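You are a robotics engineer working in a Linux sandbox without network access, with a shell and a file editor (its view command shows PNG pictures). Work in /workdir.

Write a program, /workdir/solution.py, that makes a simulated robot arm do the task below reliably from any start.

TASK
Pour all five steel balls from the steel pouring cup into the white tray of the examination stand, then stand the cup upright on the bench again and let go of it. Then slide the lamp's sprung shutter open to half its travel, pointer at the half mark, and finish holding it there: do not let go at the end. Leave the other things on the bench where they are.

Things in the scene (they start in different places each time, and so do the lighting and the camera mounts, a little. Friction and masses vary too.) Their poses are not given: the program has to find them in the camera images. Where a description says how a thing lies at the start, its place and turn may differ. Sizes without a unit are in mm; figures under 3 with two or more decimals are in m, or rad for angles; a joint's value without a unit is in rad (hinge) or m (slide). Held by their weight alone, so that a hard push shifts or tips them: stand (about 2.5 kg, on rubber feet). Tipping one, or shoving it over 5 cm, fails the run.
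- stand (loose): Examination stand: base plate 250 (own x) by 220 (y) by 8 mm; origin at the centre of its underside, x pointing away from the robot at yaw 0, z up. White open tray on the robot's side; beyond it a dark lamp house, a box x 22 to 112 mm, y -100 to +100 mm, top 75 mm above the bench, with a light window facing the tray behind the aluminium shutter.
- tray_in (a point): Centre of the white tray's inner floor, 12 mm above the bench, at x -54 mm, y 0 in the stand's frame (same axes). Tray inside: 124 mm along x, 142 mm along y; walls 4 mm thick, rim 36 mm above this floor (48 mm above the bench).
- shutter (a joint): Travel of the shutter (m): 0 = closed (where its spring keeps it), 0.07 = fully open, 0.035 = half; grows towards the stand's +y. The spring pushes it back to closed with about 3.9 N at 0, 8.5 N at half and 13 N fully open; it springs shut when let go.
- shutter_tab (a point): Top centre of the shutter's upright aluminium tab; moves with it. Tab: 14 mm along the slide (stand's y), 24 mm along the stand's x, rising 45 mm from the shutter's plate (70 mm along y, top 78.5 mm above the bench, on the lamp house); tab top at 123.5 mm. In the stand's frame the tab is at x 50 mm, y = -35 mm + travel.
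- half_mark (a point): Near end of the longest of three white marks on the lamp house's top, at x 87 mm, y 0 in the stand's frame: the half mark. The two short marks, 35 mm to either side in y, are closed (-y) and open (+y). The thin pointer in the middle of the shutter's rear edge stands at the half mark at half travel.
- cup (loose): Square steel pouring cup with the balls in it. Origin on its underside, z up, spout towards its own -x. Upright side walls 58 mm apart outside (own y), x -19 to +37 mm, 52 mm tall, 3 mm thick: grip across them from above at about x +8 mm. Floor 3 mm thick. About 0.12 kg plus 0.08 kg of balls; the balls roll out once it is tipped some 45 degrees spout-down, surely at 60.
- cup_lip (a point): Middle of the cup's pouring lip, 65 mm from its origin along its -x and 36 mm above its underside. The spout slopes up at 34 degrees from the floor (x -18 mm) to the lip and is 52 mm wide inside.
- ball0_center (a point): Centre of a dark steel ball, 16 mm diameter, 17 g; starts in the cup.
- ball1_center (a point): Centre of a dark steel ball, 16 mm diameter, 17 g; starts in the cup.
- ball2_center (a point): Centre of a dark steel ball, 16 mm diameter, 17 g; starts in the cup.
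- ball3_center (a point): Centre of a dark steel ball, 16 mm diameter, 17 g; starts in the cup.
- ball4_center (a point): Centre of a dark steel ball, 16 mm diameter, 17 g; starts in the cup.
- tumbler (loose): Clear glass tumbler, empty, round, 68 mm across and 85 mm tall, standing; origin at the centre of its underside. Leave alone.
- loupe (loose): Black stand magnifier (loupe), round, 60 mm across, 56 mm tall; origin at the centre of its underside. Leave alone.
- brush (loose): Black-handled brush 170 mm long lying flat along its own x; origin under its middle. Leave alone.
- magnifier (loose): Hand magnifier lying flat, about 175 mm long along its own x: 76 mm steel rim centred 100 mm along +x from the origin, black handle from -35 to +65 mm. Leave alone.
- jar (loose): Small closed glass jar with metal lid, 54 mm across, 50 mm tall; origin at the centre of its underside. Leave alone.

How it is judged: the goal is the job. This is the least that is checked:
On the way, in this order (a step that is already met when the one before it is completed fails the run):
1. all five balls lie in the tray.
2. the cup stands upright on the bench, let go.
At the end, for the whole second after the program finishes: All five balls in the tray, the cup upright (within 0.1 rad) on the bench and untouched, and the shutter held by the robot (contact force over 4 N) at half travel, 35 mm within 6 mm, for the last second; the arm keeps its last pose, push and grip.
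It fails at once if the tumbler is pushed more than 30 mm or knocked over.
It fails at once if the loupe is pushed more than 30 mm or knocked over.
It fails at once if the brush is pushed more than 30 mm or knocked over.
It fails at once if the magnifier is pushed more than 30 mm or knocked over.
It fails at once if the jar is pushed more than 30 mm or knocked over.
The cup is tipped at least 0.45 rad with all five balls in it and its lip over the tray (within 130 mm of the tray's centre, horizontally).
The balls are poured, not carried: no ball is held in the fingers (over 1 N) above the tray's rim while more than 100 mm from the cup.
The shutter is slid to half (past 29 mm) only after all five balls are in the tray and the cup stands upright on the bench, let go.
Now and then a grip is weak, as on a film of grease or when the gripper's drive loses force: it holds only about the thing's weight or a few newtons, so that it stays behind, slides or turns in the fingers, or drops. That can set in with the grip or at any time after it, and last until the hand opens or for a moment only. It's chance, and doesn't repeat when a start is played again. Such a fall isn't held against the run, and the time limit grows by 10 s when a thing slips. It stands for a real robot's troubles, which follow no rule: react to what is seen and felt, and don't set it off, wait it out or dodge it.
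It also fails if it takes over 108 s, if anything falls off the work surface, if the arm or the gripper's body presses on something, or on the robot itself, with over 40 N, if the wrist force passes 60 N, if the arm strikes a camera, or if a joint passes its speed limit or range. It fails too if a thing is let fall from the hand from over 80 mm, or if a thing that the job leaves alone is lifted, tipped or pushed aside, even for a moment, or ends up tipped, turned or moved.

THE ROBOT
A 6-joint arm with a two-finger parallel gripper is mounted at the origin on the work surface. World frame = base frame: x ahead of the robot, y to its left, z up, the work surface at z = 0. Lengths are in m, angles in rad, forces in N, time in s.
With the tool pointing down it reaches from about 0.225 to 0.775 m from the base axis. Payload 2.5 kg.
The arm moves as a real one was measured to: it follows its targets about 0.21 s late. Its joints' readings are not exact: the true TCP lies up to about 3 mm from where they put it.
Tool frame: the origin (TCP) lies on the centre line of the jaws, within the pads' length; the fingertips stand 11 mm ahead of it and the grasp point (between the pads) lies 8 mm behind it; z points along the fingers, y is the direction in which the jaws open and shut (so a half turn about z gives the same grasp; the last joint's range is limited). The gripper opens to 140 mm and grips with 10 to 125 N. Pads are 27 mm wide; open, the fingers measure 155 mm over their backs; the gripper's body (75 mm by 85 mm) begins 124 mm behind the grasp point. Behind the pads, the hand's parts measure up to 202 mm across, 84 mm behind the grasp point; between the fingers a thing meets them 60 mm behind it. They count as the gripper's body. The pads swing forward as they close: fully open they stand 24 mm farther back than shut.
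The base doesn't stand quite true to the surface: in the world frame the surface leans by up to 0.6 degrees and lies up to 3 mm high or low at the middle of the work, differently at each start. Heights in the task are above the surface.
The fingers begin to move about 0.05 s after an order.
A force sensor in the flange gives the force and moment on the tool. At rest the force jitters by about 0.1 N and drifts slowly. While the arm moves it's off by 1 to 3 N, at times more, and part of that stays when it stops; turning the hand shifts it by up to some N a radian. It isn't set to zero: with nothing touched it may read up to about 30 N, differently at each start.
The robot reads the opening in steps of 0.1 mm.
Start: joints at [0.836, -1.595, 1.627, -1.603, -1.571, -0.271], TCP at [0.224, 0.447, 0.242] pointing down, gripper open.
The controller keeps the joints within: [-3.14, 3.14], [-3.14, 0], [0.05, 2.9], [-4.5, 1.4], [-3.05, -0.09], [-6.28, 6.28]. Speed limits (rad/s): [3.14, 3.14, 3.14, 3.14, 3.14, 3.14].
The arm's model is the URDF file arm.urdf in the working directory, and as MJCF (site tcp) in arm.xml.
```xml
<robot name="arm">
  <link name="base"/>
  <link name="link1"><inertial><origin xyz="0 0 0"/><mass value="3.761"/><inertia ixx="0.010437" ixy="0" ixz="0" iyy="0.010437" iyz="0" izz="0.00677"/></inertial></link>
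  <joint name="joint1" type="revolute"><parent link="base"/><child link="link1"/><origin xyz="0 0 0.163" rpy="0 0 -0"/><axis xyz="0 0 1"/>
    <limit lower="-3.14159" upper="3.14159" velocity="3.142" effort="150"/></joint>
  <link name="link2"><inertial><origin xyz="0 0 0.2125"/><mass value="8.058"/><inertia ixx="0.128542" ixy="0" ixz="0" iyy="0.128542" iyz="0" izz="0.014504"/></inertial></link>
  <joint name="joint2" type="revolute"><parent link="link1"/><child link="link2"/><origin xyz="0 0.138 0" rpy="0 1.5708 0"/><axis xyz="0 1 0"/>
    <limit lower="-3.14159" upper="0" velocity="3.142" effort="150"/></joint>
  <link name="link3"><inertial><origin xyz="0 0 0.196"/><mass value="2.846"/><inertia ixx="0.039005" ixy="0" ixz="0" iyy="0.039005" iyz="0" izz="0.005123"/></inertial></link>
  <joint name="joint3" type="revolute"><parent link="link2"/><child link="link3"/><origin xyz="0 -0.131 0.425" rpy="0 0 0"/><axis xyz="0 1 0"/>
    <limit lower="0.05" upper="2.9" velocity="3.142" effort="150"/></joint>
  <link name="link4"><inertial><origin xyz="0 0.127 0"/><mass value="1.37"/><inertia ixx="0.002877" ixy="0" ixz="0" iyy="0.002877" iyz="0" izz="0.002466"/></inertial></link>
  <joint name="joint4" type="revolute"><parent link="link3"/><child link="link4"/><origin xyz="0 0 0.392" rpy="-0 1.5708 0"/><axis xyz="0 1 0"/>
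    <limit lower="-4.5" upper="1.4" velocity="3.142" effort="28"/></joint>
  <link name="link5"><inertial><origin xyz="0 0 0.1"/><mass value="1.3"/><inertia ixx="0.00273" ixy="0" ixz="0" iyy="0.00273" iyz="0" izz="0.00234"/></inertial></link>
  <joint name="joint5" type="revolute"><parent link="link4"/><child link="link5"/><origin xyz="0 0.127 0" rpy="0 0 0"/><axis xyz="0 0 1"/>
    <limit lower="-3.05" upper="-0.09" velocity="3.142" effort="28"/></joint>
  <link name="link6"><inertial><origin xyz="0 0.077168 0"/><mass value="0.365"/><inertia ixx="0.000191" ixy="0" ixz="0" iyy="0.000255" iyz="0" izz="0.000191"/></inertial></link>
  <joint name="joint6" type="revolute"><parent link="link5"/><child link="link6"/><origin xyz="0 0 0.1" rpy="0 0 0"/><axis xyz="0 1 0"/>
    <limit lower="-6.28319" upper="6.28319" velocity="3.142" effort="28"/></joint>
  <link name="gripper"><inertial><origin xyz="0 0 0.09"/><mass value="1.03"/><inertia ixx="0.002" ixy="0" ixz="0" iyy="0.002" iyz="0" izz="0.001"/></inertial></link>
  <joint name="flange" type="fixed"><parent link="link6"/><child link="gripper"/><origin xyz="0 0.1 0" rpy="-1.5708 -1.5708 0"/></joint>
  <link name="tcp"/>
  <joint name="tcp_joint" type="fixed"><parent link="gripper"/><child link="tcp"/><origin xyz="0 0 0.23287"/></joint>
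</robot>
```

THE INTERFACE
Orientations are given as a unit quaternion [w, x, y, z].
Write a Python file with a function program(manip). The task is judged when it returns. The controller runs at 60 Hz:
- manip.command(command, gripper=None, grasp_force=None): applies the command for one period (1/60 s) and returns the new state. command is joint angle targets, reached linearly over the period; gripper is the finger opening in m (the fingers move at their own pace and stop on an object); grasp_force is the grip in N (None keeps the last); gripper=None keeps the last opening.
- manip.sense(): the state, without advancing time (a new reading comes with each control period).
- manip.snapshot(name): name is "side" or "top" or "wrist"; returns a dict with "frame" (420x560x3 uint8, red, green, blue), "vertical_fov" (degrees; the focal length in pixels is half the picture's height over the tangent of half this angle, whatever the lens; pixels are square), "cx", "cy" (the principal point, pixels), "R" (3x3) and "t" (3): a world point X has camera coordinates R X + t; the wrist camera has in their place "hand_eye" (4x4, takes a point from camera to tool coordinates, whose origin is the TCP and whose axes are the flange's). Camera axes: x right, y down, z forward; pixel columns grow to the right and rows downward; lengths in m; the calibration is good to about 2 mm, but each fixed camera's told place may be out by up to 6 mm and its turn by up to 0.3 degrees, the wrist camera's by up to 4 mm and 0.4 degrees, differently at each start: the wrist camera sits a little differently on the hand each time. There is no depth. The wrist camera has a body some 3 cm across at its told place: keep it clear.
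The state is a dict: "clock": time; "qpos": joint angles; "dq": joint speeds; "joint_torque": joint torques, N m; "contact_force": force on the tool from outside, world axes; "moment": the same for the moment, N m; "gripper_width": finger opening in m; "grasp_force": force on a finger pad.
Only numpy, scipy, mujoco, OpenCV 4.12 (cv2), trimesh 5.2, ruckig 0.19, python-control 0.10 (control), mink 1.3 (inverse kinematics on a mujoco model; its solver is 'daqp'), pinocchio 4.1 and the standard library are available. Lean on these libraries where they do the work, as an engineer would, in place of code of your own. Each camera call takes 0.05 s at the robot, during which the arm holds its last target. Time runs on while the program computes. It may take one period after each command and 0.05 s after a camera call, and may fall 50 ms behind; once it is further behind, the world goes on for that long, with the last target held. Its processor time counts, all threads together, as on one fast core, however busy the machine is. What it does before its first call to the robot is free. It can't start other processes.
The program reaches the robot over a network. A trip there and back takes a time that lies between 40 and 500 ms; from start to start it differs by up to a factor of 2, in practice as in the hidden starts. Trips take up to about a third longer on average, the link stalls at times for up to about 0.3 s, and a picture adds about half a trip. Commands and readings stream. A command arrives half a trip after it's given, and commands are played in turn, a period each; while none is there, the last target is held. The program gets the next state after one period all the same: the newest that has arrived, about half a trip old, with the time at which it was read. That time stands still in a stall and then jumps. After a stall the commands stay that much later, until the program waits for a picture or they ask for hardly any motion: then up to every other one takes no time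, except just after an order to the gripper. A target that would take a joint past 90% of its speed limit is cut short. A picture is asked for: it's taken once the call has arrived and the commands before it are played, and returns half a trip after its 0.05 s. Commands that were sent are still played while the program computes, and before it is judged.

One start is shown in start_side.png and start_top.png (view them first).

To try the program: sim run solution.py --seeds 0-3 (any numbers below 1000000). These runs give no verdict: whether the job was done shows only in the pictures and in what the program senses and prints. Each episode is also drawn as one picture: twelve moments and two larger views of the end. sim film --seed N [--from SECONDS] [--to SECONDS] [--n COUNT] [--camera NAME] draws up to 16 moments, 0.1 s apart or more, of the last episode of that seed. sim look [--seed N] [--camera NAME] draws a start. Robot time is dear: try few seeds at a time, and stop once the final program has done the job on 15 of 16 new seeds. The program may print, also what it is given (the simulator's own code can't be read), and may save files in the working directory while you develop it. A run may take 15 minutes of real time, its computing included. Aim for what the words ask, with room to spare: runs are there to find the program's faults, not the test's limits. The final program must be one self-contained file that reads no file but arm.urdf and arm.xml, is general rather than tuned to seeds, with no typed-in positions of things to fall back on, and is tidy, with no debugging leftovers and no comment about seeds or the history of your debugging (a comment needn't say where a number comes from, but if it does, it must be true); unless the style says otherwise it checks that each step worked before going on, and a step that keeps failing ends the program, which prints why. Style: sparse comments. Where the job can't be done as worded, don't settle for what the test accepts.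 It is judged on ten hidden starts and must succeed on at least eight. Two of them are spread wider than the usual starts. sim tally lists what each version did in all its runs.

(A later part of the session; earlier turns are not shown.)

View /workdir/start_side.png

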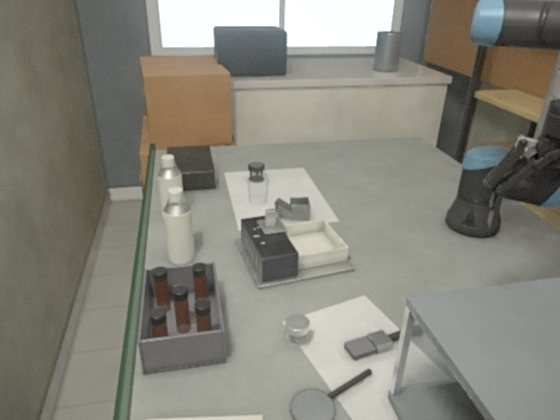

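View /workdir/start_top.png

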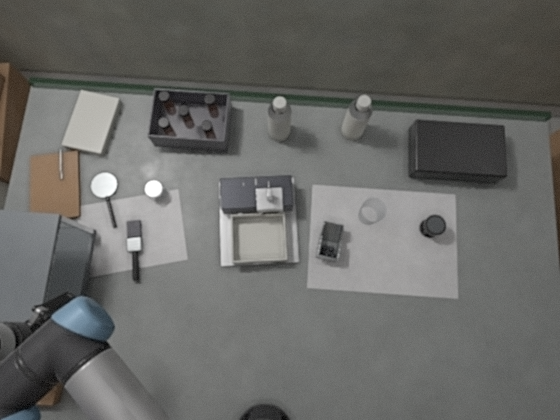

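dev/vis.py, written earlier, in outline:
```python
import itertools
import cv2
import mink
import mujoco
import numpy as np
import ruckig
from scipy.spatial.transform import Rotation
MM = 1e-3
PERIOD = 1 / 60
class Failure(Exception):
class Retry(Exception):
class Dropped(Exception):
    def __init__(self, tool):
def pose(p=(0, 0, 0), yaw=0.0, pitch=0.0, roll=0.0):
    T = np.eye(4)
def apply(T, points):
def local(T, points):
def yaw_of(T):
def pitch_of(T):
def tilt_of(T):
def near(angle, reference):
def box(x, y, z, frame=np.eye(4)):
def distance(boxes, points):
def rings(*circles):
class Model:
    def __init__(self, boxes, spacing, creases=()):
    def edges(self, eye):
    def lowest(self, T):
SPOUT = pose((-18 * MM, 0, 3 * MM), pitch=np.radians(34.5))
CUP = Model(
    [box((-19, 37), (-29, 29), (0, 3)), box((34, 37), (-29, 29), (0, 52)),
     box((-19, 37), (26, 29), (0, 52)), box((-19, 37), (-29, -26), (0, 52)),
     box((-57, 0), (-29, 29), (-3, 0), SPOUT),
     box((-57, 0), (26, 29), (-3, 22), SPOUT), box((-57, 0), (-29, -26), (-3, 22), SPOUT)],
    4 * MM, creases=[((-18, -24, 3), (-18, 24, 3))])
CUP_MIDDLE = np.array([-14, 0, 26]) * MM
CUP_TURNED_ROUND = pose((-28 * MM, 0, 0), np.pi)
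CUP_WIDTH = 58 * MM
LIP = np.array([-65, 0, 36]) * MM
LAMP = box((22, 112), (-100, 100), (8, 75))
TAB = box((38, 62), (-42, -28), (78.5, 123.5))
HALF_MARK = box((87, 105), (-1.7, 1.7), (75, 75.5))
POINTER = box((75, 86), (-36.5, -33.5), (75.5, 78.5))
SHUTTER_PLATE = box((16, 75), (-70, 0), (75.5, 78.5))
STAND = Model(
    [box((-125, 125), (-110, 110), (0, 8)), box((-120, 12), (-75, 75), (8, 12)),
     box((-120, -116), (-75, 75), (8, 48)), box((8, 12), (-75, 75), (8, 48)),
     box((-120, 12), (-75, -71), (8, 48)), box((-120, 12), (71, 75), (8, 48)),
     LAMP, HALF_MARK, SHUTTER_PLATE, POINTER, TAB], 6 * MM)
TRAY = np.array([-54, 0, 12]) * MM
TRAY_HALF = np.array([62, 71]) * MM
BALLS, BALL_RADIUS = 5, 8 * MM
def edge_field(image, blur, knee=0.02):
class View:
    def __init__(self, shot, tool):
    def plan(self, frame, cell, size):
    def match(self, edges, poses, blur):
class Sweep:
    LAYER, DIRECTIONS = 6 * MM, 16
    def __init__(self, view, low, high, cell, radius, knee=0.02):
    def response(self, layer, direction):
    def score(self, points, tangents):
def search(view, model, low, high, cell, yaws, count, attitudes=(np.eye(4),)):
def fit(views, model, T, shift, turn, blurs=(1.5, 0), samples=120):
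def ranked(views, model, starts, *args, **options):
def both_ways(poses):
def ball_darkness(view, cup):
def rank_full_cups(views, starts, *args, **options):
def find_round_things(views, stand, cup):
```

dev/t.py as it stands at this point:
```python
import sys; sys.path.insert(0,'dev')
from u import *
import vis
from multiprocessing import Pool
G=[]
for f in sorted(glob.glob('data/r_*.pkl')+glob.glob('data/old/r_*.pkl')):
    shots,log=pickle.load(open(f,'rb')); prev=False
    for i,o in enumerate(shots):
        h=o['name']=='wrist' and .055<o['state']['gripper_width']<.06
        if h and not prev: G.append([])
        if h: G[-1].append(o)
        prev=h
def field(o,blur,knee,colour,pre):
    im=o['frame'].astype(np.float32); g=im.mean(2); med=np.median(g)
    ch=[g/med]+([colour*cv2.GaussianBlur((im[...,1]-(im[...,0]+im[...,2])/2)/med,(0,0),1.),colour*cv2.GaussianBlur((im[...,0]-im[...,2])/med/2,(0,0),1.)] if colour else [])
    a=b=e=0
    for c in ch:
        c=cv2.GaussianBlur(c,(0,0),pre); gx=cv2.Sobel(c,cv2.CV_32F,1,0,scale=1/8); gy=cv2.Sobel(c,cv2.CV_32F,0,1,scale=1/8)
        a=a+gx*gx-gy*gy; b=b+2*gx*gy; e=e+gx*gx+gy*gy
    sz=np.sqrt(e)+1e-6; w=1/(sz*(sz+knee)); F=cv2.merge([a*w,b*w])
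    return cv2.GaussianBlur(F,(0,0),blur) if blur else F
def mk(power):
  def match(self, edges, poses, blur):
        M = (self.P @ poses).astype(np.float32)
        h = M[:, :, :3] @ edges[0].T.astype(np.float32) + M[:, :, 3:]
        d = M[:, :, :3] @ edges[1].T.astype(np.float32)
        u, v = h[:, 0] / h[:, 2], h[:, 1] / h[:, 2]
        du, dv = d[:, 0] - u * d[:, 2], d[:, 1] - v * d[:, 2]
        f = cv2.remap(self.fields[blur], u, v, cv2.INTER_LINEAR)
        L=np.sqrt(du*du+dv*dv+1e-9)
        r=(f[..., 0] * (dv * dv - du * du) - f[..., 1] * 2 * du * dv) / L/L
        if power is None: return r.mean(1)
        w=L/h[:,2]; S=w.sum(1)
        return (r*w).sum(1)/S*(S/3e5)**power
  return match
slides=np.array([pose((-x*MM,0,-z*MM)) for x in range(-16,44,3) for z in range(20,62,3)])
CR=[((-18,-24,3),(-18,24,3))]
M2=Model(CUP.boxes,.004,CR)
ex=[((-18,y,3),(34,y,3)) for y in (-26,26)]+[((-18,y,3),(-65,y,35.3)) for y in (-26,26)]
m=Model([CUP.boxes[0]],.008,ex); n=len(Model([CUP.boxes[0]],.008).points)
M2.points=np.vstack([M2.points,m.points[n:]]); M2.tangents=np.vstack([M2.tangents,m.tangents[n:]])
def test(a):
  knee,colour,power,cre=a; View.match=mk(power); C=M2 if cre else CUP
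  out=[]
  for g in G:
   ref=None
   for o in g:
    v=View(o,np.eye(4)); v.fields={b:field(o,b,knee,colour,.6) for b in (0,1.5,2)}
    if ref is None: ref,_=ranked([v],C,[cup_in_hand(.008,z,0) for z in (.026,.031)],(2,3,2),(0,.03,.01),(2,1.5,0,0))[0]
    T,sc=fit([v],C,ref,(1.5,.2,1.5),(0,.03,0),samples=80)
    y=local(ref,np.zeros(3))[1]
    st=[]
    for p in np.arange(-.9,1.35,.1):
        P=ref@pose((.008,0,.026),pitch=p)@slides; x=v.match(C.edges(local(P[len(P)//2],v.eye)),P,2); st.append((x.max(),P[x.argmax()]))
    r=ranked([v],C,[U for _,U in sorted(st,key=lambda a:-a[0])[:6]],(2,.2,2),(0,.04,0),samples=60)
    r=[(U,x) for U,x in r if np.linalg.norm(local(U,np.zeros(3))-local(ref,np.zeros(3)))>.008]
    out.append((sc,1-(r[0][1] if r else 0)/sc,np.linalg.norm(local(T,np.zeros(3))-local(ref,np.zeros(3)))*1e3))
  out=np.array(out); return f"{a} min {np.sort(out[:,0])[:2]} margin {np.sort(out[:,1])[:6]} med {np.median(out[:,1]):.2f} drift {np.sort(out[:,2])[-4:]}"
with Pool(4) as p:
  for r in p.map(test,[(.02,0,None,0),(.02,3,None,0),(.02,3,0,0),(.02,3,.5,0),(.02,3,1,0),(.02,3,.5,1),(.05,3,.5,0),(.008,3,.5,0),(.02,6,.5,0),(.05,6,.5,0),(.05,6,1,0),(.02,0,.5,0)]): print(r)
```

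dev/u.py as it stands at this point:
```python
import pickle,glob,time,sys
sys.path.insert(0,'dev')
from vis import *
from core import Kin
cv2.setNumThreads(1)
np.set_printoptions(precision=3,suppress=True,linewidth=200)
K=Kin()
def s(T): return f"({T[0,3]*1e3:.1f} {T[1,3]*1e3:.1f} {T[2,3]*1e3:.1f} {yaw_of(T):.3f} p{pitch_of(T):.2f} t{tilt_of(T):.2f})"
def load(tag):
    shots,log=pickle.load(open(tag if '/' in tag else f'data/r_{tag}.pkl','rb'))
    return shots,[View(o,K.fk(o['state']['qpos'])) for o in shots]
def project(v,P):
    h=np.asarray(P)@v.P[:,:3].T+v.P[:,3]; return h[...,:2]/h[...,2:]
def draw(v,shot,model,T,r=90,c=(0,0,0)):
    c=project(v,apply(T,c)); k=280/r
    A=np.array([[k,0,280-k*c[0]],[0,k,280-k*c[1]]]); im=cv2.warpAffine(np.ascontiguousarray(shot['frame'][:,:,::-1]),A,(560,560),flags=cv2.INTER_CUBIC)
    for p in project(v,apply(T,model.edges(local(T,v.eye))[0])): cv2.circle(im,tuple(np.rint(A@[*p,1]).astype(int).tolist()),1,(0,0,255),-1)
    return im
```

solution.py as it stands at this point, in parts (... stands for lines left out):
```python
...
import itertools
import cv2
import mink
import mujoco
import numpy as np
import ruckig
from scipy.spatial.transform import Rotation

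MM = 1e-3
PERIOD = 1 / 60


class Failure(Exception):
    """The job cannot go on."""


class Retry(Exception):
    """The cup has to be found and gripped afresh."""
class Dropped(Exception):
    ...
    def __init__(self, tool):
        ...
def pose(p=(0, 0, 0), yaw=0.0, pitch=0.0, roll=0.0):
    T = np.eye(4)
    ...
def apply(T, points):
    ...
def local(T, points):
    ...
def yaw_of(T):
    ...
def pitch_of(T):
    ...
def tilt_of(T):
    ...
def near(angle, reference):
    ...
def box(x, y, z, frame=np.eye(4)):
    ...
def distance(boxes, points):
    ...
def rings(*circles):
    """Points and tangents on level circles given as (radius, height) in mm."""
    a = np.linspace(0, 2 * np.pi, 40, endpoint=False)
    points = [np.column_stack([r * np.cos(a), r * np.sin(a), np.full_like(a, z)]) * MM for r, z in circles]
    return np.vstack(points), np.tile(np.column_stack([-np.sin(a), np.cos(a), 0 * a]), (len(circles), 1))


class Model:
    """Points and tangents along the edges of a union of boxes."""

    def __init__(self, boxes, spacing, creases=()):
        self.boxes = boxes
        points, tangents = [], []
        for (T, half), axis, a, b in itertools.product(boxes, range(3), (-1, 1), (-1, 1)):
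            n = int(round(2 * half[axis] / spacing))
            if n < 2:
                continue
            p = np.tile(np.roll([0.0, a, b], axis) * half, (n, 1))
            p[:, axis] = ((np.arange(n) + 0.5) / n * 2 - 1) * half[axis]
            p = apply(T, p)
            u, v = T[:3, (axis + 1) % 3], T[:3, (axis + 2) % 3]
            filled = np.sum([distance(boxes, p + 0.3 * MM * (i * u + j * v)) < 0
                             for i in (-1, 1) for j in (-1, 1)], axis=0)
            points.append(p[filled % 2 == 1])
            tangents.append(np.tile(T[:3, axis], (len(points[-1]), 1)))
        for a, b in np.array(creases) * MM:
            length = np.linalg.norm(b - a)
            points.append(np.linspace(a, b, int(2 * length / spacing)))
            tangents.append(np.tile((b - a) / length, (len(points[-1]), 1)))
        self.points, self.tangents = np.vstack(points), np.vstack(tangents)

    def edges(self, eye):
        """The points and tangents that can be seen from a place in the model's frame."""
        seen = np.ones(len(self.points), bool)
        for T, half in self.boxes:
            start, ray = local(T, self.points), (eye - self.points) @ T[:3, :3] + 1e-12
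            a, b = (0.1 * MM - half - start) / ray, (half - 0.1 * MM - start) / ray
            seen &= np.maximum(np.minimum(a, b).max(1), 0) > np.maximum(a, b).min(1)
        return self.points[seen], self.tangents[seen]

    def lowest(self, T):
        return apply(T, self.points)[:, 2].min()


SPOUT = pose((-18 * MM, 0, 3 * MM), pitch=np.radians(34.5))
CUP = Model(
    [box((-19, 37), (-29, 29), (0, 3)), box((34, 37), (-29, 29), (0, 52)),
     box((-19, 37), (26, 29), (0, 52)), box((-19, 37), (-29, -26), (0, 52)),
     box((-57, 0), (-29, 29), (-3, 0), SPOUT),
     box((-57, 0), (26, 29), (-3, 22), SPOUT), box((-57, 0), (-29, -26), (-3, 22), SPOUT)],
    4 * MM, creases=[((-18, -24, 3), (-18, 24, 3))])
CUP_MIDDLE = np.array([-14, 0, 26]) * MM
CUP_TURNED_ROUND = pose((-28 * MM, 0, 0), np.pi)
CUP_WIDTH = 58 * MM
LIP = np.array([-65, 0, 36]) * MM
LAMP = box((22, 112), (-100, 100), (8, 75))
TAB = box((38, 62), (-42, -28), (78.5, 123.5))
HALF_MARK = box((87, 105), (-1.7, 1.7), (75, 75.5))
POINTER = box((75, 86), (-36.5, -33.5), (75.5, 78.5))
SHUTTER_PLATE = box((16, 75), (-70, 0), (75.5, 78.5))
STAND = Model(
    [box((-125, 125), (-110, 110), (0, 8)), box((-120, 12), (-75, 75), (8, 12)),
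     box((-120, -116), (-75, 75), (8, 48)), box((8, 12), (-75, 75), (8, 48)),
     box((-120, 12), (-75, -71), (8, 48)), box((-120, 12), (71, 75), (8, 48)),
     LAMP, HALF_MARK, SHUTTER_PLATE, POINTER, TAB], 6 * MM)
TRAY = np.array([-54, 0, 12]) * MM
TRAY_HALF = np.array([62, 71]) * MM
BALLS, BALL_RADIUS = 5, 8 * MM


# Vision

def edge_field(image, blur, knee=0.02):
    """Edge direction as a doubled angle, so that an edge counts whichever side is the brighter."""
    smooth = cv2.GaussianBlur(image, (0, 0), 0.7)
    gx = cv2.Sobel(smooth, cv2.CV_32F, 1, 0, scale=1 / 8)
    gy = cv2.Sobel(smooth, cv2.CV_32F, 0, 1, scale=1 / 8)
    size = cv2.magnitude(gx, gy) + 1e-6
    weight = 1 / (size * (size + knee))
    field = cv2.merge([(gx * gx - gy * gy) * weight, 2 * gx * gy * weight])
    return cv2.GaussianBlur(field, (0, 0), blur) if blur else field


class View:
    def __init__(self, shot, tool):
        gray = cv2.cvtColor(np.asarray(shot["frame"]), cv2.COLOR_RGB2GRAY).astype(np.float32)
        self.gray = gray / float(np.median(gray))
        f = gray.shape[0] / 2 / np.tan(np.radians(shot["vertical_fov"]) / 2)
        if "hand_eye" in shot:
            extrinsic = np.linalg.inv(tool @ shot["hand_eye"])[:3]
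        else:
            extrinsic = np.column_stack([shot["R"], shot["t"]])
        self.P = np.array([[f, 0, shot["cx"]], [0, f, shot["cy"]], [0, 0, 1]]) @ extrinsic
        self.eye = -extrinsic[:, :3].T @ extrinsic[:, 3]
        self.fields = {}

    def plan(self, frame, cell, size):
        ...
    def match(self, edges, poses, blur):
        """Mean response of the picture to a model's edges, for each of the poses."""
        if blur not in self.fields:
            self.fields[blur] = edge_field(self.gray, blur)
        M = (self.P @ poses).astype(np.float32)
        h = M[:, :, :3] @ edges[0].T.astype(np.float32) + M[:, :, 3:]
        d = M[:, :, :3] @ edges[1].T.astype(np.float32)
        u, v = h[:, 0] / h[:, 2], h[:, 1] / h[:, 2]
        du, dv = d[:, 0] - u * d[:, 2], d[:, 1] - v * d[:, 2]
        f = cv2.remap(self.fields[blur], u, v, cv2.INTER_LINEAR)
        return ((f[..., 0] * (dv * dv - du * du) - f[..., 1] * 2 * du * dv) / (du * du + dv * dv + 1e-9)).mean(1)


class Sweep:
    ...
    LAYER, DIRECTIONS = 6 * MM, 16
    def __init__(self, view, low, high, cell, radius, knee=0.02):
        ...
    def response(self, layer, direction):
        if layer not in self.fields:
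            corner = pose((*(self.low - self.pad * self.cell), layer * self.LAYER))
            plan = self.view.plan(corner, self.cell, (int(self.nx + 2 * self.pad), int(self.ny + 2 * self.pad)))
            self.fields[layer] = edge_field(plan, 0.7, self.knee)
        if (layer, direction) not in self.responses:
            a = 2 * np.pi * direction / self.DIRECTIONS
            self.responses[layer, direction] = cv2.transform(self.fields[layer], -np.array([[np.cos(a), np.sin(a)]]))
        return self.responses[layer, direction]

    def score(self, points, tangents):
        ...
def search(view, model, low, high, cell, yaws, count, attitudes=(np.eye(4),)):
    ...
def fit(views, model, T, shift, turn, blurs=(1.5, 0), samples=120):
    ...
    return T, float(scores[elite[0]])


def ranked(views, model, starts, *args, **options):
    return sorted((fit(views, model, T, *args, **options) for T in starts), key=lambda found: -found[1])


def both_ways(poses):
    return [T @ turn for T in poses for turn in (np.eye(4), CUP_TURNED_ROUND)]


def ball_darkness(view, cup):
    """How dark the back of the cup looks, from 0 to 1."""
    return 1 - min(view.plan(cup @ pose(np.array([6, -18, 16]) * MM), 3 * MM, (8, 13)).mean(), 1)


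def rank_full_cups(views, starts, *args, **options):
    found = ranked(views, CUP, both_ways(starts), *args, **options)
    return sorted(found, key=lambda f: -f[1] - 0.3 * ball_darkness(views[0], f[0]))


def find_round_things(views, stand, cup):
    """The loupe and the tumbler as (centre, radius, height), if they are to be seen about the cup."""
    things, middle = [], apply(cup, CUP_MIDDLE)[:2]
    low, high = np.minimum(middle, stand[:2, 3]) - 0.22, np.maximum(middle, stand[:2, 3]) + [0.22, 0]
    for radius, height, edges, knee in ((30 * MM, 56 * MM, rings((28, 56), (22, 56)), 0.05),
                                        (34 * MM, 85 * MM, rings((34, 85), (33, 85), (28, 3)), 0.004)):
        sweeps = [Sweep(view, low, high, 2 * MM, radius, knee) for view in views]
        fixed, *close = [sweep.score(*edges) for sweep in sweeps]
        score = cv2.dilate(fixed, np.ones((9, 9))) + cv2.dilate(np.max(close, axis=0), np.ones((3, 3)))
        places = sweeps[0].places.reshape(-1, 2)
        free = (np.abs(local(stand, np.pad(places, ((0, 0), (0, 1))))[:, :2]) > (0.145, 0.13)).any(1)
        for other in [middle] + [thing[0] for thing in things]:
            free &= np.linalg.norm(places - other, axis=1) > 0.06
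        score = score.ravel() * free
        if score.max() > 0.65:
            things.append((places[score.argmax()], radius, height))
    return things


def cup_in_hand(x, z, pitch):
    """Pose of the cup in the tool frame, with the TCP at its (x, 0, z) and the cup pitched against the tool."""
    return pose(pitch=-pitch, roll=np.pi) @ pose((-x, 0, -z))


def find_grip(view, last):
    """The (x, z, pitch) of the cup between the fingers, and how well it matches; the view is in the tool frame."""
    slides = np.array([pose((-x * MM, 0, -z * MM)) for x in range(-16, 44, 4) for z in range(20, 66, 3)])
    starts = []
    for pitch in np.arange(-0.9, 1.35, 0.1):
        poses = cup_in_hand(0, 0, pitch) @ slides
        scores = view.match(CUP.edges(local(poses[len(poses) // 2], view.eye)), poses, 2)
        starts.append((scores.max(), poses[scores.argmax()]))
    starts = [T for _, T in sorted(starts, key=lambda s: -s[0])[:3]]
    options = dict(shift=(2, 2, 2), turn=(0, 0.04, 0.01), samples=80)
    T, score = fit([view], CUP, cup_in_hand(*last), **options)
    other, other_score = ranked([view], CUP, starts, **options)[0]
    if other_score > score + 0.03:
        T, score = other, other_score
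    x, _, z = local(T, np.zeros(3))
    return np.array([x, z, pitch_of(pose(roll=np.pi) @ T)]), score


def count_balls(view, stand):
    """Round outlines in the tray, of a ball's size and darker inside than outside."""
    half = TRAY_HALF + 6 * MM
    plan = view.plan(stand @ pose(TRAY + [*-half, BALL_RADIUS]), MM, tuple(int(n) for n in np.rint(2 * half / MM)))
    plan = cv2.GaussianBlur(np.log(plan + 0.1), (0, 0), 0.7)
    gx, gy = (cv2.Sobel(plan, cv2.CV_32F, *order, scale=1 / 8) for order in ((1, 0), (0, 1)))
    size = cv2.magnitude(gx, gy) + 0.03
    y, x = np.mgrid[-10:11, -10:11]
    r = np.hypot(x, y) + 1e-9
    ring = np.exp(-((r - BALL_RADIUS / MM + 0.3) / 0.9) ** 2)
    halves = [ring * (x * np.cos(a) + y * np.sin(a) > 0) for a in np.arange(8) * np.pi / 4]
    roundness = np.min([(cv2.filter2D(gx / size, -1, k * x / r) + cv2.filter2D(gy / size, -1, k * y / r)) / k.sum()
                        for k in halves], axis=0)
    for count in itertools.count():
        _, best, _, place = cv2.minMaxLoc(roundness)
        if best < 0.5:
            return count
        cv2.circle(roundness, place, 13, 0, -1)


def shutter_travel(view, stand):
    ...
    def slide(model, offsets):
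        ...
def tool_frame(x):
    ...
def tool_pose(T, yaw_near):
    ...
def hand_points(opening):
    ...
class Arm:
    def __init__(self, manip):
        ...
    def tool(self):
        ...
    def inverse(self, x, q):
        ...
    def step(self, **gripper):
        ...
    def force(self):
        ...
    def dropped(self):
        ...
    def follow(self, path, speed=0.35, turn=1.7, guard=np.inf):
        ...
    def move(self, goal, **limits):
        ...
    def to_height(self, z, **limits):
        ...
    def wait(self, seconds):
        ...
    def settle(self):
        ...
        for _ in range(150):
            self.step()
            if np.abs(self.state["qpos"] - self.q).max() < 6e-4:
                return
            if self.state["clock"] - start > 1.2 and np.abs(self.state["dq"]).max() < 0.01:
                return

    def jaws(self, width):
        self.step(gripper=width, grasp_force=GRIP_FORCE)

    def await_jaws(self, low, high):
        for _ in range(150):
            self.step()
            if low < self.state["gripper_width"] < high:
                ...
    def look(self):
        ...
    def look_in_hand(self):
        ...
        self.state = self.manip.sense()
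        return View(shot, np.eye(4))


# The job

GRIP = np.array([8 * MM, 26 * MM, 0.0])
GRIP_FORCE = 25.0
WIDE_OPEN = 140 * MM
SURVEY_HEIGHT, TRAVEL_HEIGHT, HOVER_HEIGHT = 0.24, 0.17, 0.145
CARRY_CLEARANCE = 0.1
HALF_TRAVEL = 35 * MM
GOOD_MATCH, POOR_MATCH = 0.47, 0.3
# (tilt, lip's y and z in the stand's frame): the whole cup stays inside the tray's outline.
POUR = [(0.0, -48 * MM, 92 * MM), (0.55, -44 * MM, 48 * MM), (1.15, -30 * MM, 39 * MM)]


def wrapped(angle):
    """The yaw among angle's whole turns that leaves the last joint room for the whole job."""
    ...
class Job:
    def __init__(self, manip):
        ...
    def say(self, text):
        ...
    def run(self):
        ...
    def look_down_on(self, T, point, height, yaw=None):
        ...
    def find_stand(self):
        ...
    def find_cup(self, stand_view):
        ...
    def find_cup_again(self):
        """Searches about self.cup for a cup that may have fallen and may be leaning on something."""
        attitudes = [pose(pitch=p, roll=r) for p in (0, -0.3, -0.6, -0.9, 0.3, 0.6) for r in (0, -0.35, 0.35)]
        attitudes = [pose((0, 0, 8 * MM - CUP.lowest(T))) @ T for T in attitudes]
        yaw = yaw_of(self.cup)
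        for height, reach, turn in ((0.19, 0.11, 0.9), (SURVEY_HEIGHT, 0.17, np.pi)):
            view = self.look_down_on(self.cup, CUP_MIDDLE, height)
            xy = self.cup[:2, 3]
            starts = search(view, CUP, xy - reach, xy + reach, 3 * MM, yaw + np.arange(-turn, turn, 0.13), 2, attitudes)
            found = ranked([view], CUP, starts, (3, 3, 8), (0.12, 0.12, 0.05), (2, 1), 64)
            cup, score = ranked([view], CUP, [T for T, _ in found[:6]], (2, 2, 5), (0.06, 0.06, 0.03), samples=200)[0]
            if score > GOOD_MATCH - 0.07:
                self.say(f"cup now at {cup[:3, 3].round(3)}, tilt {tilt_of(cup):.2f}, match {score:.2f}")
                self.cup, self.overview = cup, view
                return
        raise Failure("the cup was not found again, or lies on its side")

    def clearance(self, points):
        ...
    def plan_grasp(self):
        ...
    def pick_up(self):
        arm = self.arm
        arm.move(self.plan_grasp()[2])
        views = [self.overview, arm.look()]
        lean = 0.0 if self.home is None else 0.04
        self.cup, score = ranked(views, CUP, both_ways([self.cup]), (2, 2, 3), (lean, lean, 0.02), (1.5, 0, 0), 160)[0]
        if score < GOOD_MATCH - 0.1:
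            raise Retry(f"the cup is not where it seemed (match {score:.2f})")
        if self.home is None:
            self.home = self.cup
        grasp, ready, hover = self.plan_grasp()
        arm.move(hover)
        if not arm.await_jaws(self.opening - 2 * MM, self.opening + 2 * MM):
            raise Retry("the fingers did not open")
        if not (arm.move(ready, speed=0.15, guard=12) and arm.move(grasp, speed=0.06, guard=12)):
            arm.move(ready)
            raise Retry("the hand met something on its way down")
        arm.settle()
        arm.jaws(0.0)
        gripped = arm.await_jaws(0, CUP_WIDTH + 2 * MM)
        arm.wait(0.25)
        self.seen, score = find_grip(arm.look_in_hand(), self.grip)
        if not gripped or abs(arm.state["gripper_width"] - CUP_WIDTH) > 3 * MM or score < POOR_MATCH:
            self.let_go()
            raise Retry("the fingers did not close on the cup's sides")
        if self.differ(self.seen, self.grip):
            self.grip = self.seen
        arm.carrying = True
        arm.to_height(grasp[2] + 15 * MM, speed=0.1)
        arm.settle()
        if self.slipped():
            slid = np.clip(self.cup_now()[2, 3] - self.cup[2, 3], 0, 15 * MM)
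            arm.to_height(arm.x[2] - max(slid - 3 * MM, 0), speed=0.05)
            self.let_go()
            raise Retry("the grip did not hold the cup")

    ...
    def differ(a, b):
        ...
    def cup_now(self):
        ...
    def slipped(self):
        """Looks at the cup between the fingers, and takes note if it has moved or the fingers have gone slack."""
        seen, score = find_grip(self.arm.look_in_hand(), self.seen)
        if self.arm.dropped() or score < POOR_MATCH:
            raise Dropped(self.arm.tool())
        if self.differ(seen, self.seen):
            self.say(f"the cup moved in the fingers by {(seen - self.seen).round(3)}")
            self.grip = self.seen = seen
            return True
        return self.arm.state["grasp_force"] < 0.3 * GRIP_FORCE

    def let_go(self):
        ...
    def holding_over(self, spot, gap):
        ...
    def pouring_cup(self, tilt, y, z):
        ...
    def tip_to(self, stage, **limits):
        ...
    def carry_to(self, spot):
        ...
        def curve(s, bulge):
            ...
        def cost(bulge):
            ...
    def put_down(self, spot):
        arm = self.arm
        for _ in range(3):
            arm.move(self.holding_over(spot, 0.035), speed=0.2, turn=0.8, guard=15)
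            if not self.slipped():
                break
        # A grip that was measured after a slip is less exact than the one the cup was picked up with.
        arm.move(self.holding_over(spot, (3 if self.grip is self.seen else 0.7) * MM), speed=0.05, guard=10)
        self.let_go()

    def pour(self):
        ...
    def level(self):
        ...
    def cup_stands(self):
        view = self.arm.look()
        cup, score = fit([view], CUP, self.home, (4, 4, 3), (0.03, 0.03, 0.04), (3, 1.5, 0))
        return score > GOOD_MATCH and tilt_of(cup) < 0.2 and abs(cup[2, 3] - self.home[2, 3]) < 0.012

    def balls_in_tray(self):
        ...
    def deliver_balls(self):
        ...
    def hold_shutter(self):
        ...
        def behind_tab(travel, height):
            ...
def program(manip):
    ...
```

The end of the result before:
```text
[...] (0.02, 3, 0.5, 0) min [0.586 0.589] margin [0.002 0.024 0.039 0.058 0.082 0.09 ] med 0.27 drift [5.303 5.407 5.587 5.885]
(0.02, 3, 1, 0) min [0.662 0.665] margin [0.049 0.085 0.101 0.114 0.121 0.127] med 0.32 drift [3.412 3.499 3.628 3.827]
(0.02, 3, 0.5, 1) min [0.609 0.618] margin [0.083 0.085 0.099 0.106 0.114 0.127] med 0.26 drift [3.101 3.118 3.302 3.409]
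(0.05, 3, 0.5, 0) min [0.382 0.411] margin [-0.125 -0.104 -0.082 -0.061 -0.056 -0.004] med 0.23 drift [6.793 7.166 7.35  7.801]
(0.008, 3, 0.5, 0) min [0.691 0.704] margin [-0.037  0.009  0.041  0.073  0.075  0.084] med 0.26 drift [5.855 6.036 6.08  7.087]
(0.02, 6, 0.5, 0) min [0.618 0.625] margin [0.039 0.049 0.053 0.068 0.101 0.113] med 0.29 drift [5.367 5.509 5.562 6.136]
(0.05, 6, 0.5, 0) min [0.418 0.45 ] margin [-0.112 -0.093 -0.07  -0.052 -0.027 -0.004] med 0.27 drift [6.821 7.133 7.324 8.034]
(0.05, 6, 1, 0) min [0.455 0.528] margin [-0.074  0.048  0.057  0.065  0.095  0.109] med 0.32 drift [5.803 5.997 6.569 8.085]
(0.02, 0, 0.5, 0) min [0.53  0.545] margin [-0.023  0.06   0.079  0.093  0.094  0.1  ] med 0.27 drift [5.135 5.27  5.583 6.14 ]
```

```bash
cd /workdir; python - <<'E'
s=open('dev/t.py').read()
a=s.index('  for r in p.map')
s=s[:a]+"  for r in p.map(test,[(.02,3,0,1),(.02,4,.75,1),(.012,4,.75,1),(.012,4,1,1),(.02,4,1,1),(.012,4,.5,1),(.012,4,0,1),(.012,6,.5,1)]): print(r)\n"
open('dev/t.py','w').write(s)
E
OMP_NUM_THREADS=1 python dev/t.py
```

```text
(0.02, 3, 0, 1) min [0.472 0.482] margin [0.027 0.028 0.03  0.059 0.113 0.122] med 0.21 drift [3.251 3.323 3.386 3.412]
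(0.02, 4, 0.75, 1) min [0.705 0.708] margin [0.11  0.114 0.128 0.131 0.136 0.138] med 0.28 drift [3.016 3.053 3.178 3.361]
(0.012, 4, 0.75, 1) min [0.777 0.783] margin [0.041 0.049 0.109 0.111 0.114 0.128] med 0.26 drift [4.789 5.149 5.6   5.956]
(0.012, 4, 1, 1) min [0.886 0.887] margin [0.054 0.081 0.099 0.102 0.118 0.12 ] med 0.26 drift [3.309 3.346 3.429 4.112]
(0.02, 4, 1, 1) min [0.785 0.803] margin [0.041 0.094 0.098 0.106 0.108 0.113] med 0.28 drift [3.195 3.252 3.552 3.966]
(0.012, 4, 0.5, 1) min [0.69  0.692] margin [0.069 0.076 0.11  0.116 0.125 0.148] med 0.25 drift [3.067 3.075 3.225 3.523]
(0.012, 4, 0, 1) min [0.538 0.544] margin [0.067 0.079 0.08  0.121 0.127 0.13 ] med 0.21 drift [3.276 3.284 3.333 3.352]
(0.012, 6, 0.5, 1) min [0.702 0.709] margin [0.072 0.12  0.123 0.126 0.143 0.15 ] med 0.25 drift [2.934 3.196 3.286 3.692]
```

```bash
cd /workdir; python - <<'E'
s=open('solution.py').read()
def rep(a,b):
    global s
    assert s.count(a)==1,(s.count(a),a); s=s.replace(a,b)
rep('''        for a, b in np.array(creases) * MM:
            length = np.linalg.norm(b - a)
            points.append(np.linspace(a, b, int(2 * length / spacing)))
''','''        for a, b in np.array(creases) * MM:
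            length = np.linalg.norm(b - a)
            points.append(np.linspace(a, b, int(length / spacing)))
''')
rep('''    4 * MM, creases=[((-18, -24, 3), (-18, 24, 3))])''','''    4 * MM, creases=[((-18, -26, 3), (-18, 26, 3))]
    + [((-18, y, 3), (x, y, z)) for x, z in ((34, 3), (-65, 35.3)) for y in (-26, 26)])''')
a=s.index('def edge_field'); b=s.index('        f = gray.shape[0]')
s=s[:a]+'''def edge_field(channels, knee):
    """Edge direction as a doubled angle, so that an edge counts whichever side is the brighter."""
    xx = yy = xy = 0
    for channel in channels:
        smooth = cv2.GaussianBlur(channel, (0, 0), 0.65)
        gx, gy = (cv2.Sobel(smooth, cv2.CV_32F, *order, scale=1 / 8) for order in ((1, 0), (0, 1)))
        xx, yy, xy = xx + gx * gx, yy + gy * gy, xy + gx * gy
    size = np.sqrt(xx + yy) + 1e-6
    weight = 1 / (size * (size + knee))
    return cv2.merge([(xx - yy) * weight, 2 * xy * weight])


class View:
    def __init__(self, shot, tool):
        r, g, b = cv2.split(np.asarray(shot["frame"], np.float32))
        gray = (r + g + b) / 3
        level = float(np.median(gray))
        self.gray = gray / level
        tints = [cv2.GaussianBlur(tint * 4 / level, (0, 0), 1) for tint in (g - (r + b) / 2, (r - b) / 2)]
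        self.fields = {0: edge_field([self.gray, *tints], 0.013)}
'''+s[b:]
rep("        self.eye = -extrinsic[:, :3].T @ extrinsic[:, 3]\n        self.fields = {}\n","        self.eye = -extrinsic[:, :3].T @ extrinsic[:, 3]\n")
rep("self.fields[blur] = edge_field(self.gray, blur)","self.fields[blur] = cv2.GaussianBlur(self.fields[0], (0, 0), blur)")
rep("self.fields[layer] = edge_field(plan, 0.7, self.knee)","self.fields[layer] = cv2.GaussianBlur(edge_field([plan], self.knee), (0, 0), 0.7)")
rep('''        return ((f[..., 0] * (dv * dv - du * du) - f[..., 1] * 2 * du * dv) / (du * du + dv * dv + 1e-9)).mean(1)''',
'''        length = np.sqrt(du * du + dv * dv) + 1e-6
        return ((f[..., 0] * (dv * dv - du * du) - f[..., 1] * 2 * du * dv) / length).sum(1) / length.sum(1)''')
rep("Mean response of the picture to a model's edges, for each of the poses.","Mean response of the picture along a model's edges, for each of the poses.")
a=s.index('def find_grip'); b=s.index('def count_balls')
s=s[:a]+'''def grip_of(T):
    x, _, z = local(T, np.zeros(3))
    return np.array([x, z, pitch_of(pose(roll=np.pi) @ T)])


def track_in_hand(view, last):
    """Where the cup is in the tool frame now. Between the pads it can only slide and turn in its xz plane."""
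    slides = np.array([pose((-x * MM, 0, -z * MM)) for x in range(-16, 44, 3) for z in range(20, 62, 3)])
    x, z, pitch = grip_of(last)
    starts = []
    for turn in np.arange(-0.9, 1.35, 0.1) - pitch:
        poses = last @ pose((x, 0, z), pitch=turn) @ slides
        scores = view.match(CUP.edges(local(poses[len(poses) // 2], view.eye)), poses, 2)
        starts.append((scores.max(), poses[scores.argmax()]))
    starts = [T for _, T in sorted(starts, key=lambda s: -s[0])[:5]]
    stayed = fit([view], CUP, last, (1.5, 0.2, 1.5), (0, 0.03, 0), samples=80)
    moved = ranked([view], CUP, starts, (2, 0.2, 2), (0, 0.04, 0), samples=64)[0]
    return moved if moved[1] > stayed[1] + 0.04 else stayed


'''+s[b:]
rep('''        self.seen, score = find_grip(arm.look_in_hand(), self.grip)
''','''        view = arm.look_in_hand()
        seen, _ = fit([view], CUP, cup_in_hand(*self.grip), (2, 3, 2), (0, 0.03, 0.01), (2, 1.5, 0))
        self.seen, score = track_in_hand(view, seen)
''')
rep('''        if self.differ(self.seen, self.grip):
            self.grip = self.seen
''','''        if self.differ(grip_of(self.seen), self.grip):
            self.grip = grip_of(self.seen)
''')
rep('''        seen, score = find_grip(self.arm.look_in_hand(), self.seen)
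''','''        seen, score = track_in_hand(self.arm.look_in_hand(), self.seen)
''')
rep('''        if self.differ(seen, self.seen):
            self.say(f"the cup moved in the fingers by {(seen - self.seen).round(3)}")
            self.grip = self.seen = seen
''','''        if self.differ(grip_of(seen), grip_of(self.seen)):
            self.say(f"the cup moved in the fingers: (x, z, pitch) by {(grip_of(seen) - self.grip).round(3)}")
            self.grip, self.seen = grip_of(seen), seen
''')
rep("< 0.3 * GRIP_FORCE","< 0.25 * GRIP_FORCE")
rep('''        # A grip that was measured after a slip is less exact than the one the cup was picked up with.
        arm.move(self.holding_over(spot, (3 if self.grip is self.seen else 0.7) * MM), speed=0.05, guard=10)
''','''        # With a light grip, a cup that touches down early slides in the pads instead of being pressed.
        arm.jaws(0.0, LIGHT_GRIP_FORCE)
        arm.move(self.holding_over(spot, 2.5 * MM), speed=0.05, guard=8)
''')
rep('''    def jaws(self, width):
        self.step(gripper=width, grasp_force=GRIP_FORCE)''','''    def jaws(self, width, force=GRIP_FORCE):
        self.step(gripper=width, grasp_force=force)''')
rep("GRIP_FORCE = 25.0\n","")
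rep("PERIOD = 1 / 60\n","PERIOD = 1 / 60\nGRIP_FORCE, LIGHT_GRIP_FORCE = 30.0, 12.0\n")
rep('''        gx, gy = (cv2.Sobel(smooth, cv2.CV_32F, *order, scale=1 / 8) for order in ((1, 0), (0, 1)))
''','''        gx, gy = gradient(channel)
''')
rep("        smooth = cv2.GaussianBlur(channel, (0, 0), 0.65)\n","")
rep('''    plan = cv2.GaussianBlur(np.log(plan + 0.1), (0, 0), 0.7)
    gx, gy = (cv2.Sobel(plan, cv2.CV_32F, *order, scale=1 / 8) for order in ((1, 0), (0, 1)))
''','''    gx, gy = gradient(np.log(plan + 0.1))
''')
rep("def edge_field(",'''def gradient(image):
    smooth = cv2.GaussianBlur(image, (0, 0), 0.65)
    return [cv2.Sobel(smooth, cv2.CV_32F, *order, scale=1 / 8) for order in ((1, 0), (0, 1))]


def edge_field(''')
open('solution.py','w').write(s)
E
sed -i 's/^from vis import \*/sys.path.insert(0,".")\nfrom solution import */' dev/u.py
cat > dev/t.py <<'E'
import sys; sys.path.insert(0,'dev')
from u import *
from multiprocessing import Pool
def one(f):
    shots,V=load(f); isr='r_' in f; o=f+'\n'
    r=ranked(V[:1],STAND,search(V[0],STAND,(.25,-.5),(.85,.5),.004,np.arange(-.9,.91,.05),3),(4,4,0),(0,0,.03),(1,0),64)
    stand,sc=fit([V[1 if isr else 2]],STAND,r[0][0],(6,6,4),(0,0,.02),(3,1.5,0))
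    _,bad=fit([V[1 if isr else 2]],STAND,r[0][0]@pose((0,.04,0)),(6,6,4),(0,0,.02),(3,1.5,0))
    yaws=np.radians(np.arange(0,360,7.5))
    st=[T for T in search(V[0],CUP,(.15,-.72),(.78,.72),.003,yaws,40) if distance(STAND.boxes[:1],local(stand,T[:3,3]))>.015]
    r=rank_full_cups(V[:1],st,(3,3,0),(0,0,.07),(0,),48); cup=r[0][0]
    tot=lambda v,T,x: round(x+.3*float(ball_darkness(v,T)),2)
    o+=f" stand {sc:.2f}/{bad:.2f} cup {tot(V[0],*r[0])} other {[tot(V[0],T,x) for T,x in r if np.linalg.norm(T[:2,3]-cup[:2,3])>.06][:1]}"
    v=V[2 if isr else 3]
    r=rank_full_cups([v],search(v,CUP,cup[:2,3]-.08,cup[:2,3]+.08,.002,yaws,3),(3,3,3),(0,0,.05)); cup=r[0][0]
    o+=f" wrist {s(cup)} {r[0][1]:.2f} {tot(v,*r[0])} flip {[(round(x,2),tot(v,T,x)) for T,x in r if T[:3,0]@cup[:3,0]<0][:1]}"
    w=V[1 if isr else 2]; r=rank_full_cups([w],search(w,CUP,stand[:2,3]-.08,stand[:2,3]+.08,.002,yaws,3),(3,3,3),(0,0,.05))
    o+=f" false {r[0][1]:.2f} things {len(find_round_things([V[0],w,v],stand,cup))}\n "
    ref=None
    for sh in shots:
        if sh['name']=='wrist' and .055<sh['state']['gripper_width']<.06:
            v=View(sh,np.eye(4))
            if ref is None: ref,_=fit([v],CUP,cup_in_hand(*GRIP),(2,3,2),(0,.03,.01),(2,1.5,0))
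            T,x=track_in_hand(v,ref); o+=f"{((grip_of(T)-grip_of(ref))*[1e3,1e3,100]).round()}{x:.2f} "
        else: ref=None
    if isr: o+=f" {shutter_travel(V[-1],stand)}"
    return o
with Pool(4) as p:
    for r in p.map(one,sorted(glob.glob('data/s_*.pkl')+glob.glob('data/r_*.pkl')+glob.glob('data/old/r_*.pkl'))): print(r)
E
OMP_NUM_THREADS=1 python dev/t.py
```

```text
data/old/r_23d0e.pkl
 stand 0.74/0.40 cup 0.92 other [0.49] wrist (516.4 -150.9 -1.5 -0.050 p-0.00 t0.00) 0.69 0.82 flip [(0.58, 0.66)] false 0.38 things 2
 [0. 0. 0.]0.62 [0. 1. 0.]0.58 [1. 1. 0.]0.65 [1. 1. 1.]0.62 [ 0. -1.  0.]0.57 [1. 1. 1.]0.64 [0. 1. 1.]0.57  0.03660000000000003
data/old/r_26de4.pkl
 stand 0.76/0.40 cup 0.79 other [0.65] wrist (546.6 -325.2 -6.6 -2.711 p-0.00 t0.00) 0.69 0.9 flip [(0.61, 0.68)] false 0.42 things 2
 [-0.  0.  0.]0.59 [-1. -2. -2.]0.59 [-1. -1. -2.]0.73 [-1. -2. -2.]0.57 [-1. -1. -2.]0.69 [-1. -2. -2.]0.72 [-1. -1. -1.]0.58  0.03300000000000003
data/old/r_3f0dd.pkl
 stand 0.78/0.43 cup 0.77 other [0.56] wrist (520.3 -469.9 -5.1 -2.476 p-0.00 t0.00) 0.73 0.93 flip [(0.58, 0.7)] false 0.45 things 2
 [0. 0. 0.]0.64 [0. 1. 0.]0.60 [1. 1. 1.]0.65 [0. 1. 2.]0.61 [ 0. -0. -1.]0.65 [1. 1. 1.]0.64 [0. 0. 0.]0.60  0.03360000000000003
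data/old/r_9707e.pkl
 stand 0.77/0.44 cup 0.87 other [0.63] wrist (559.2 -340.3 0.3 -0.186 p0.00 t0.00) 0.68 0.88 flip [(0.55, 0.6)] false 0.37 things 2
 [-1. -1. -2.]0.62 [-0. -0. -1.]0.62 [ 1.  1. -1.]0.57 [-1. -1. -1.]0.61 [-1. -1. -2.]0.65 [ 0.  1. -1.]0.57 [0. 0. 0.]0.61  0.033200000000000035
data/r_4fb12.pkl
 stand 0.77/0.38 cup 0.93 other [0.53] wrist (512.2 -308.0 -0.5 -1.185 p-0.00 t0.00) 0.73 0.92 flip [(0.63, 0.75)] false 0.37 things 2
 [-0. -0.  0.]0.61 [0. 0. 0.]0.60 [ 0.  0. -0.]0.63 [1. 0. 1.]0.56 [ 0. -0.  0.]0.63 [0. 0. 0.]0.63 [0. 0. 0.]0.60  0.03520000000000003
data/r_88a41.pkl
 stand 0.81/0.38 cup 0.85 other [0.63] wrist (427.8 -333.2 -1.6 -0.363 p-0.00 t0.00) 0.69 0.91 flip [(0.63, 0.65)] false 0.48 things 1
 [0. 0. 0.]0.59 [0. 3. 0.]0.57 [ 0.  2. -0.]0.55 [ 0.  3. -0.]0.60 [ 0.  2. -2.]0.63 [ 0.  3. -0.]0.53 [-0.  3.  1.]0.57  0.03460000000000003
data/r_928a2.pkl
 stand 0.78/0.37 cup 0.77 other [0.62] wrist (505.5 -316.0 5.1 1.794 p-0.00 t0.00) 0.68 0.9 flip [(0.6, 0.66)] false 0.40 things 2
 [ 0.  0. -0.]0.60 [-0.  0.  0.]0.60 [ 0.  0. -1.]0.59 [0. 0. 0.]0.59 [0. 0. 0.]0.56 [0. 1. 0.]0.58 [-0. -0. -0.]0.55 [-0. -2. -3.]0.56 [-1. -2. -2.]0.56 [-0. -1. -1.]0.59 [-0. -2. -1.]0.58 [-1. -3. -2.]0.56 [-1.  1.  4.]0.56 [ 2.  1. -2.]0.60 [ 2.  0. -3.]0.61 [ 2.  1. -2.]0.58 [ 2.  1. -2.]0.62 [ 2.  2. -2.]0.60 [ 2.  1. -1.]0.59  0.03520000000000003
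data/r_a1951.pkl
 stand 0.78/0.41 cup 0.98 other [0.58] wrist (566.1 -137.6 -5.8 -0.046 p-0.00 t0.00) 0.75 0.97 flip [(0.67, 0.79)] false 0.42 things 1
 [0. 0. 0.]0.60 [-1. -2. -2.]0.62 [-1. -2. -2.]0.71 [-1. -3. -2.]0.56 [-1. -3. -2.]0.64 [-1. -2. -2.]0.73 [-1. -3. -2.]0.62  0.03420000000000003
data/s_17992229020.pkl
 stand 0.68/0.33 cup 0.87 other [0.63] wrist (559.0 -340.5 -1.3 -0.184 p0.00 t0.00) 0.68 0.89 flip [(0.5, 0.6)] false 0.38 things 2
 
data/s_17992229031.pkl
 stand 0.76/0.36 cup 0.92 other [0.49] wrist (516.4 -150.8 -0.3 -0.057 p0.00 t0.00) 0.66 0.82 flip [(0.4, 0.49)] false 0.34 things 2
 
data/s_17992229033.pkl
 stand 0.60/0.22 cup 0.77 other [0.56] wrist (518.6 -471.3 -6.0 -2.473 p-0.00 t0.00) 0.65 0.85 flip [(0.34, 0.47)] false 0.48 things 2
 
data/s_17992229037.pkl
 stand 0.77/0.34 cup 0.79 other [0.65] wrist (540.7 -331.6 -5.0 -2.725 p-0.00 t0.00) 0.68 0.89 flip [(0.55, 0.64)] false 0.37 things 2
 
data/s_17992229211.pkl
 stand 0.66/0.25 cup 0.85 other [0.63] wrist (426.9 -334.6 -1.4 -0.354 p-0.00 t0.00) 0.64 0.87 flip [(0.43, 0.59)] false 0.44 things 2
 
data/s_17992229215.pkl
 stand 0.52/0.26 cup 0.93 other [0.53] wrist (513.2 -308.7 -3.7 -1.171 p-0.00 t0.00) 0.66 0.85 flip [(0.54, 0.68)] false 0.26 things 2
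 
data/s_17992229220.pkl
 stand 0.60/0.19 cup 0.98 other [0.58] wrist (567.5 -138.0 -3.7 -0.045 p0.00 t0.00) 0.68 0.9 flip [(0.48, 0.62)] false 0.43 things 1
 
data/s_17992229255.pkl
 stand 0.77/0.40 cup 0.77 other [0.62] wrist (502.7 -317.3 1.6 1.794 p-0.00 t0.00) 0.63 0.85 flip [(0.56, 0.57)] false 0.41 things 2
```

```bash
cd /workdir; python - <<'E'
s=open('solution.py').read()
def rep(a,b):
    global s
    assert s.count(a)==1,(s.count(a),a); s=s.replace(a,b)
rep("GOOD_MATCH, POOR_MATCH = 0.47, 0.3","GOOD_MATCH, FAIR_MATCH, POOR_MATCH = 0.54, 0.47, 0.35")
rep("score > GOOD_MATCH - 0.07","score > FAIR_MATCH")
rep("score < GOOD_MATCH - 0.1","score < FAIR_MATCH")
rep("return score > GOOD_MATCH and tilt_of","return score > FAIR_MATCH and tilt_of")
rep("ranked(views, CUP, both_ways([self.cup]), (2, 2, 3), (lean, lean, 0.02), (1.5, 0, 0), 160)[0]","fit(views, CUP, self.cup, (2, 2, 3), (lean, lean, 0.02), (1.5, 0, 0), 160)")
rep('''def both_ways(poses):
    return [T @ turn for T in poses for turn in (np.eye(4), CUP_TURNED_ROUND)]


''','')
rep("both_ways(starts)","starts + [T @ CUP_TURNED_ROUND for T in starts]")
rep("- 0.22, np.maximum(middle, stand[:2, 3]) + [0.22, 0]","- [0.22, 0.32], np.maximum(middle, stand[:2, 3]) + [0.22, 0]")
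rep("score.max() > 0.65","score.max() > 0.55")
open('solution.py','w').write(s)
E
cat > dev/inj.py <<'E'


_p0 = program
def program(manip):
    # HOOK=(method, nth call), DELAY and LENGTH in periods, WIDTH
    class Inj:
        n=None; g=None; active=False; done=False
        def sense(s): return manip.sense()
        def snapshot(s,n): return manip.snapshot(n)
        def command(s,q,**k):
            if k.get('gripper') is not None:
                s.g=k['gripper']
                if s.active and s.g>0.06: s.active=False; s.done=True
                elif s.active: k={}
            if s.n is not None and not s.done:
                s.n+=1
                if s.n==DELAY: s.active=True; k=dict(gripper=WIDTH); print('INJECT',manip.sense()['clock'])
                if s.n==DELAY+LENGTH: s.active=False; s.done=True; k=dict(gripper=s.g)
            return manip.command(q,**k)
    m=Inj(); orig=getattr(Job,HOOK[0]); calls=[0]
    def hook(self,*a,**k):
        calls[0]+=1
        if calls[0]==HOOK[1]: m.n=0
        return orig(self,*a,**k)
    setattr(Job,HOOK[0],hook)
    _p0(m)
E
cat > dev/inj.sh <<'E'
# seed method nth delay length width
(cat solution.py dev/rec.py; echo "HOOK=('$2',$3);DELAY=$4;LENGTH=$5;WIDTH=$6"; cat dev/inj.py) > dev/run_$1.py
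sim run dev/run_$1.py --seeds $1
E
bash dev/inj.sh 8 carry_to 1 90 20 0.062; bash dev/inj.sh 9 tip_to 3 20 10000 0.05792; bash dev/inj.sh 10 tip_to 3 80 20 0.062
```

```text
seed 8: ran (80.9 s, 2.68 s of it while the program computed)
  peaks (forces smoothed over 0.04 s; joint_speed as a share of its limit): {'wrist_N': 9.14, 'joint_speed': 0.66}
  printed:
      4.1 s  stand at [ 0.583  0.149 -0.001], yaw 0.16, match 0.82
      8.4 s  cup at [ 0.5   -0.235 -0.   ], yaw -2.72, match 0.72
    INJECT 18.35
     19.6 s  the cup fell from the fingers
     23.4 s  cup now at [ 0.487 -0.127 -0.003], tilt 0.07, match 0.72
     32.0 s  the cup moved in the fingers: (x, z, pitch) by [ 0.    -0.002  0.005]
     35.0 s  the grip did not hold the cup
     37.1 s  cup now at [ 0.488 -0.127 -0.001], tilt 0.05, match 0.74
     69.1 s  cup back on the bench, 5 balls in the tray
     77.2 s  shutter at 33.6 mm, pushed with 8.5 N
     79.3 s  shutter at 34.8 mm, pushed with 8.9 N
    done: balls in the tray, cup on the bench, shutter held at half
    tag b19c7
seed 8 drawn, picture: /workdir/pics/film_18_8.png
1 run
seed 9: ran (50.69 s, 1.92 s of it while the program computed)
  peaks (forces smoothed over 0.04 s; joint_speed as a share of its limit): {'wrist_N': 8.86, 'joint_speed': 0.62}
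  printed:
      4.2 s  stand at [ 0.49  -0.051 -0.001], yaw 0.15, match 0.75
      7.2 s  cup at [ 0.507 -0.289 -0.002], yaw 1.85, match 0.71
    INJECT 20.7167
     39.4 s  cup back on the bench, 5 balls in the tray
     47.1 s  shutter at 32.4 mm, pushed with 9.1 N
     49.2 s  shutter at 35.2 mm, pushed with 9.1 N
    done: balls in the tray, cup on the bench, shutter held at half
    tag c6432
seed 9 drawn, picture: /workdir/pics/film_19_9.png
1 run
seed 10: ran (70.36 s, 2.16 s of it while the program computed)
  peaks (forces smoothed over 0.04 s; joint_speed as a share of its limit): {'wrist_N': 10.06, 'joint_speed': 0.45}
  printed:
      4.1 s  stand at [ 0.555  0.067 -0.002], yaw -0.20, match 0.80
      7.0 s  cup at [ 0.611 -0.275 -0.003], yaw -1.04, match 0.75
    INJECT 23.1333
     25.2 s  the cup fell from the fingers
     29.1 s  cup now at [0.508 0.089 0.001], tilt 0.03, match 0.71
     58.6 s  cup back on the bench, 5 balls in the tray
     66.6 s  shutter at 38.2 mm, pushed with 9.3 N
     68.8 s  shutter at 35.4 mm, pushed with 8.2 N
    done: balls in the tray, cup on the bench, shutter held at half
    tag 793ba
seed 10 drawn, picture: /workdir/pics/film_20_10.png
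1 run
```

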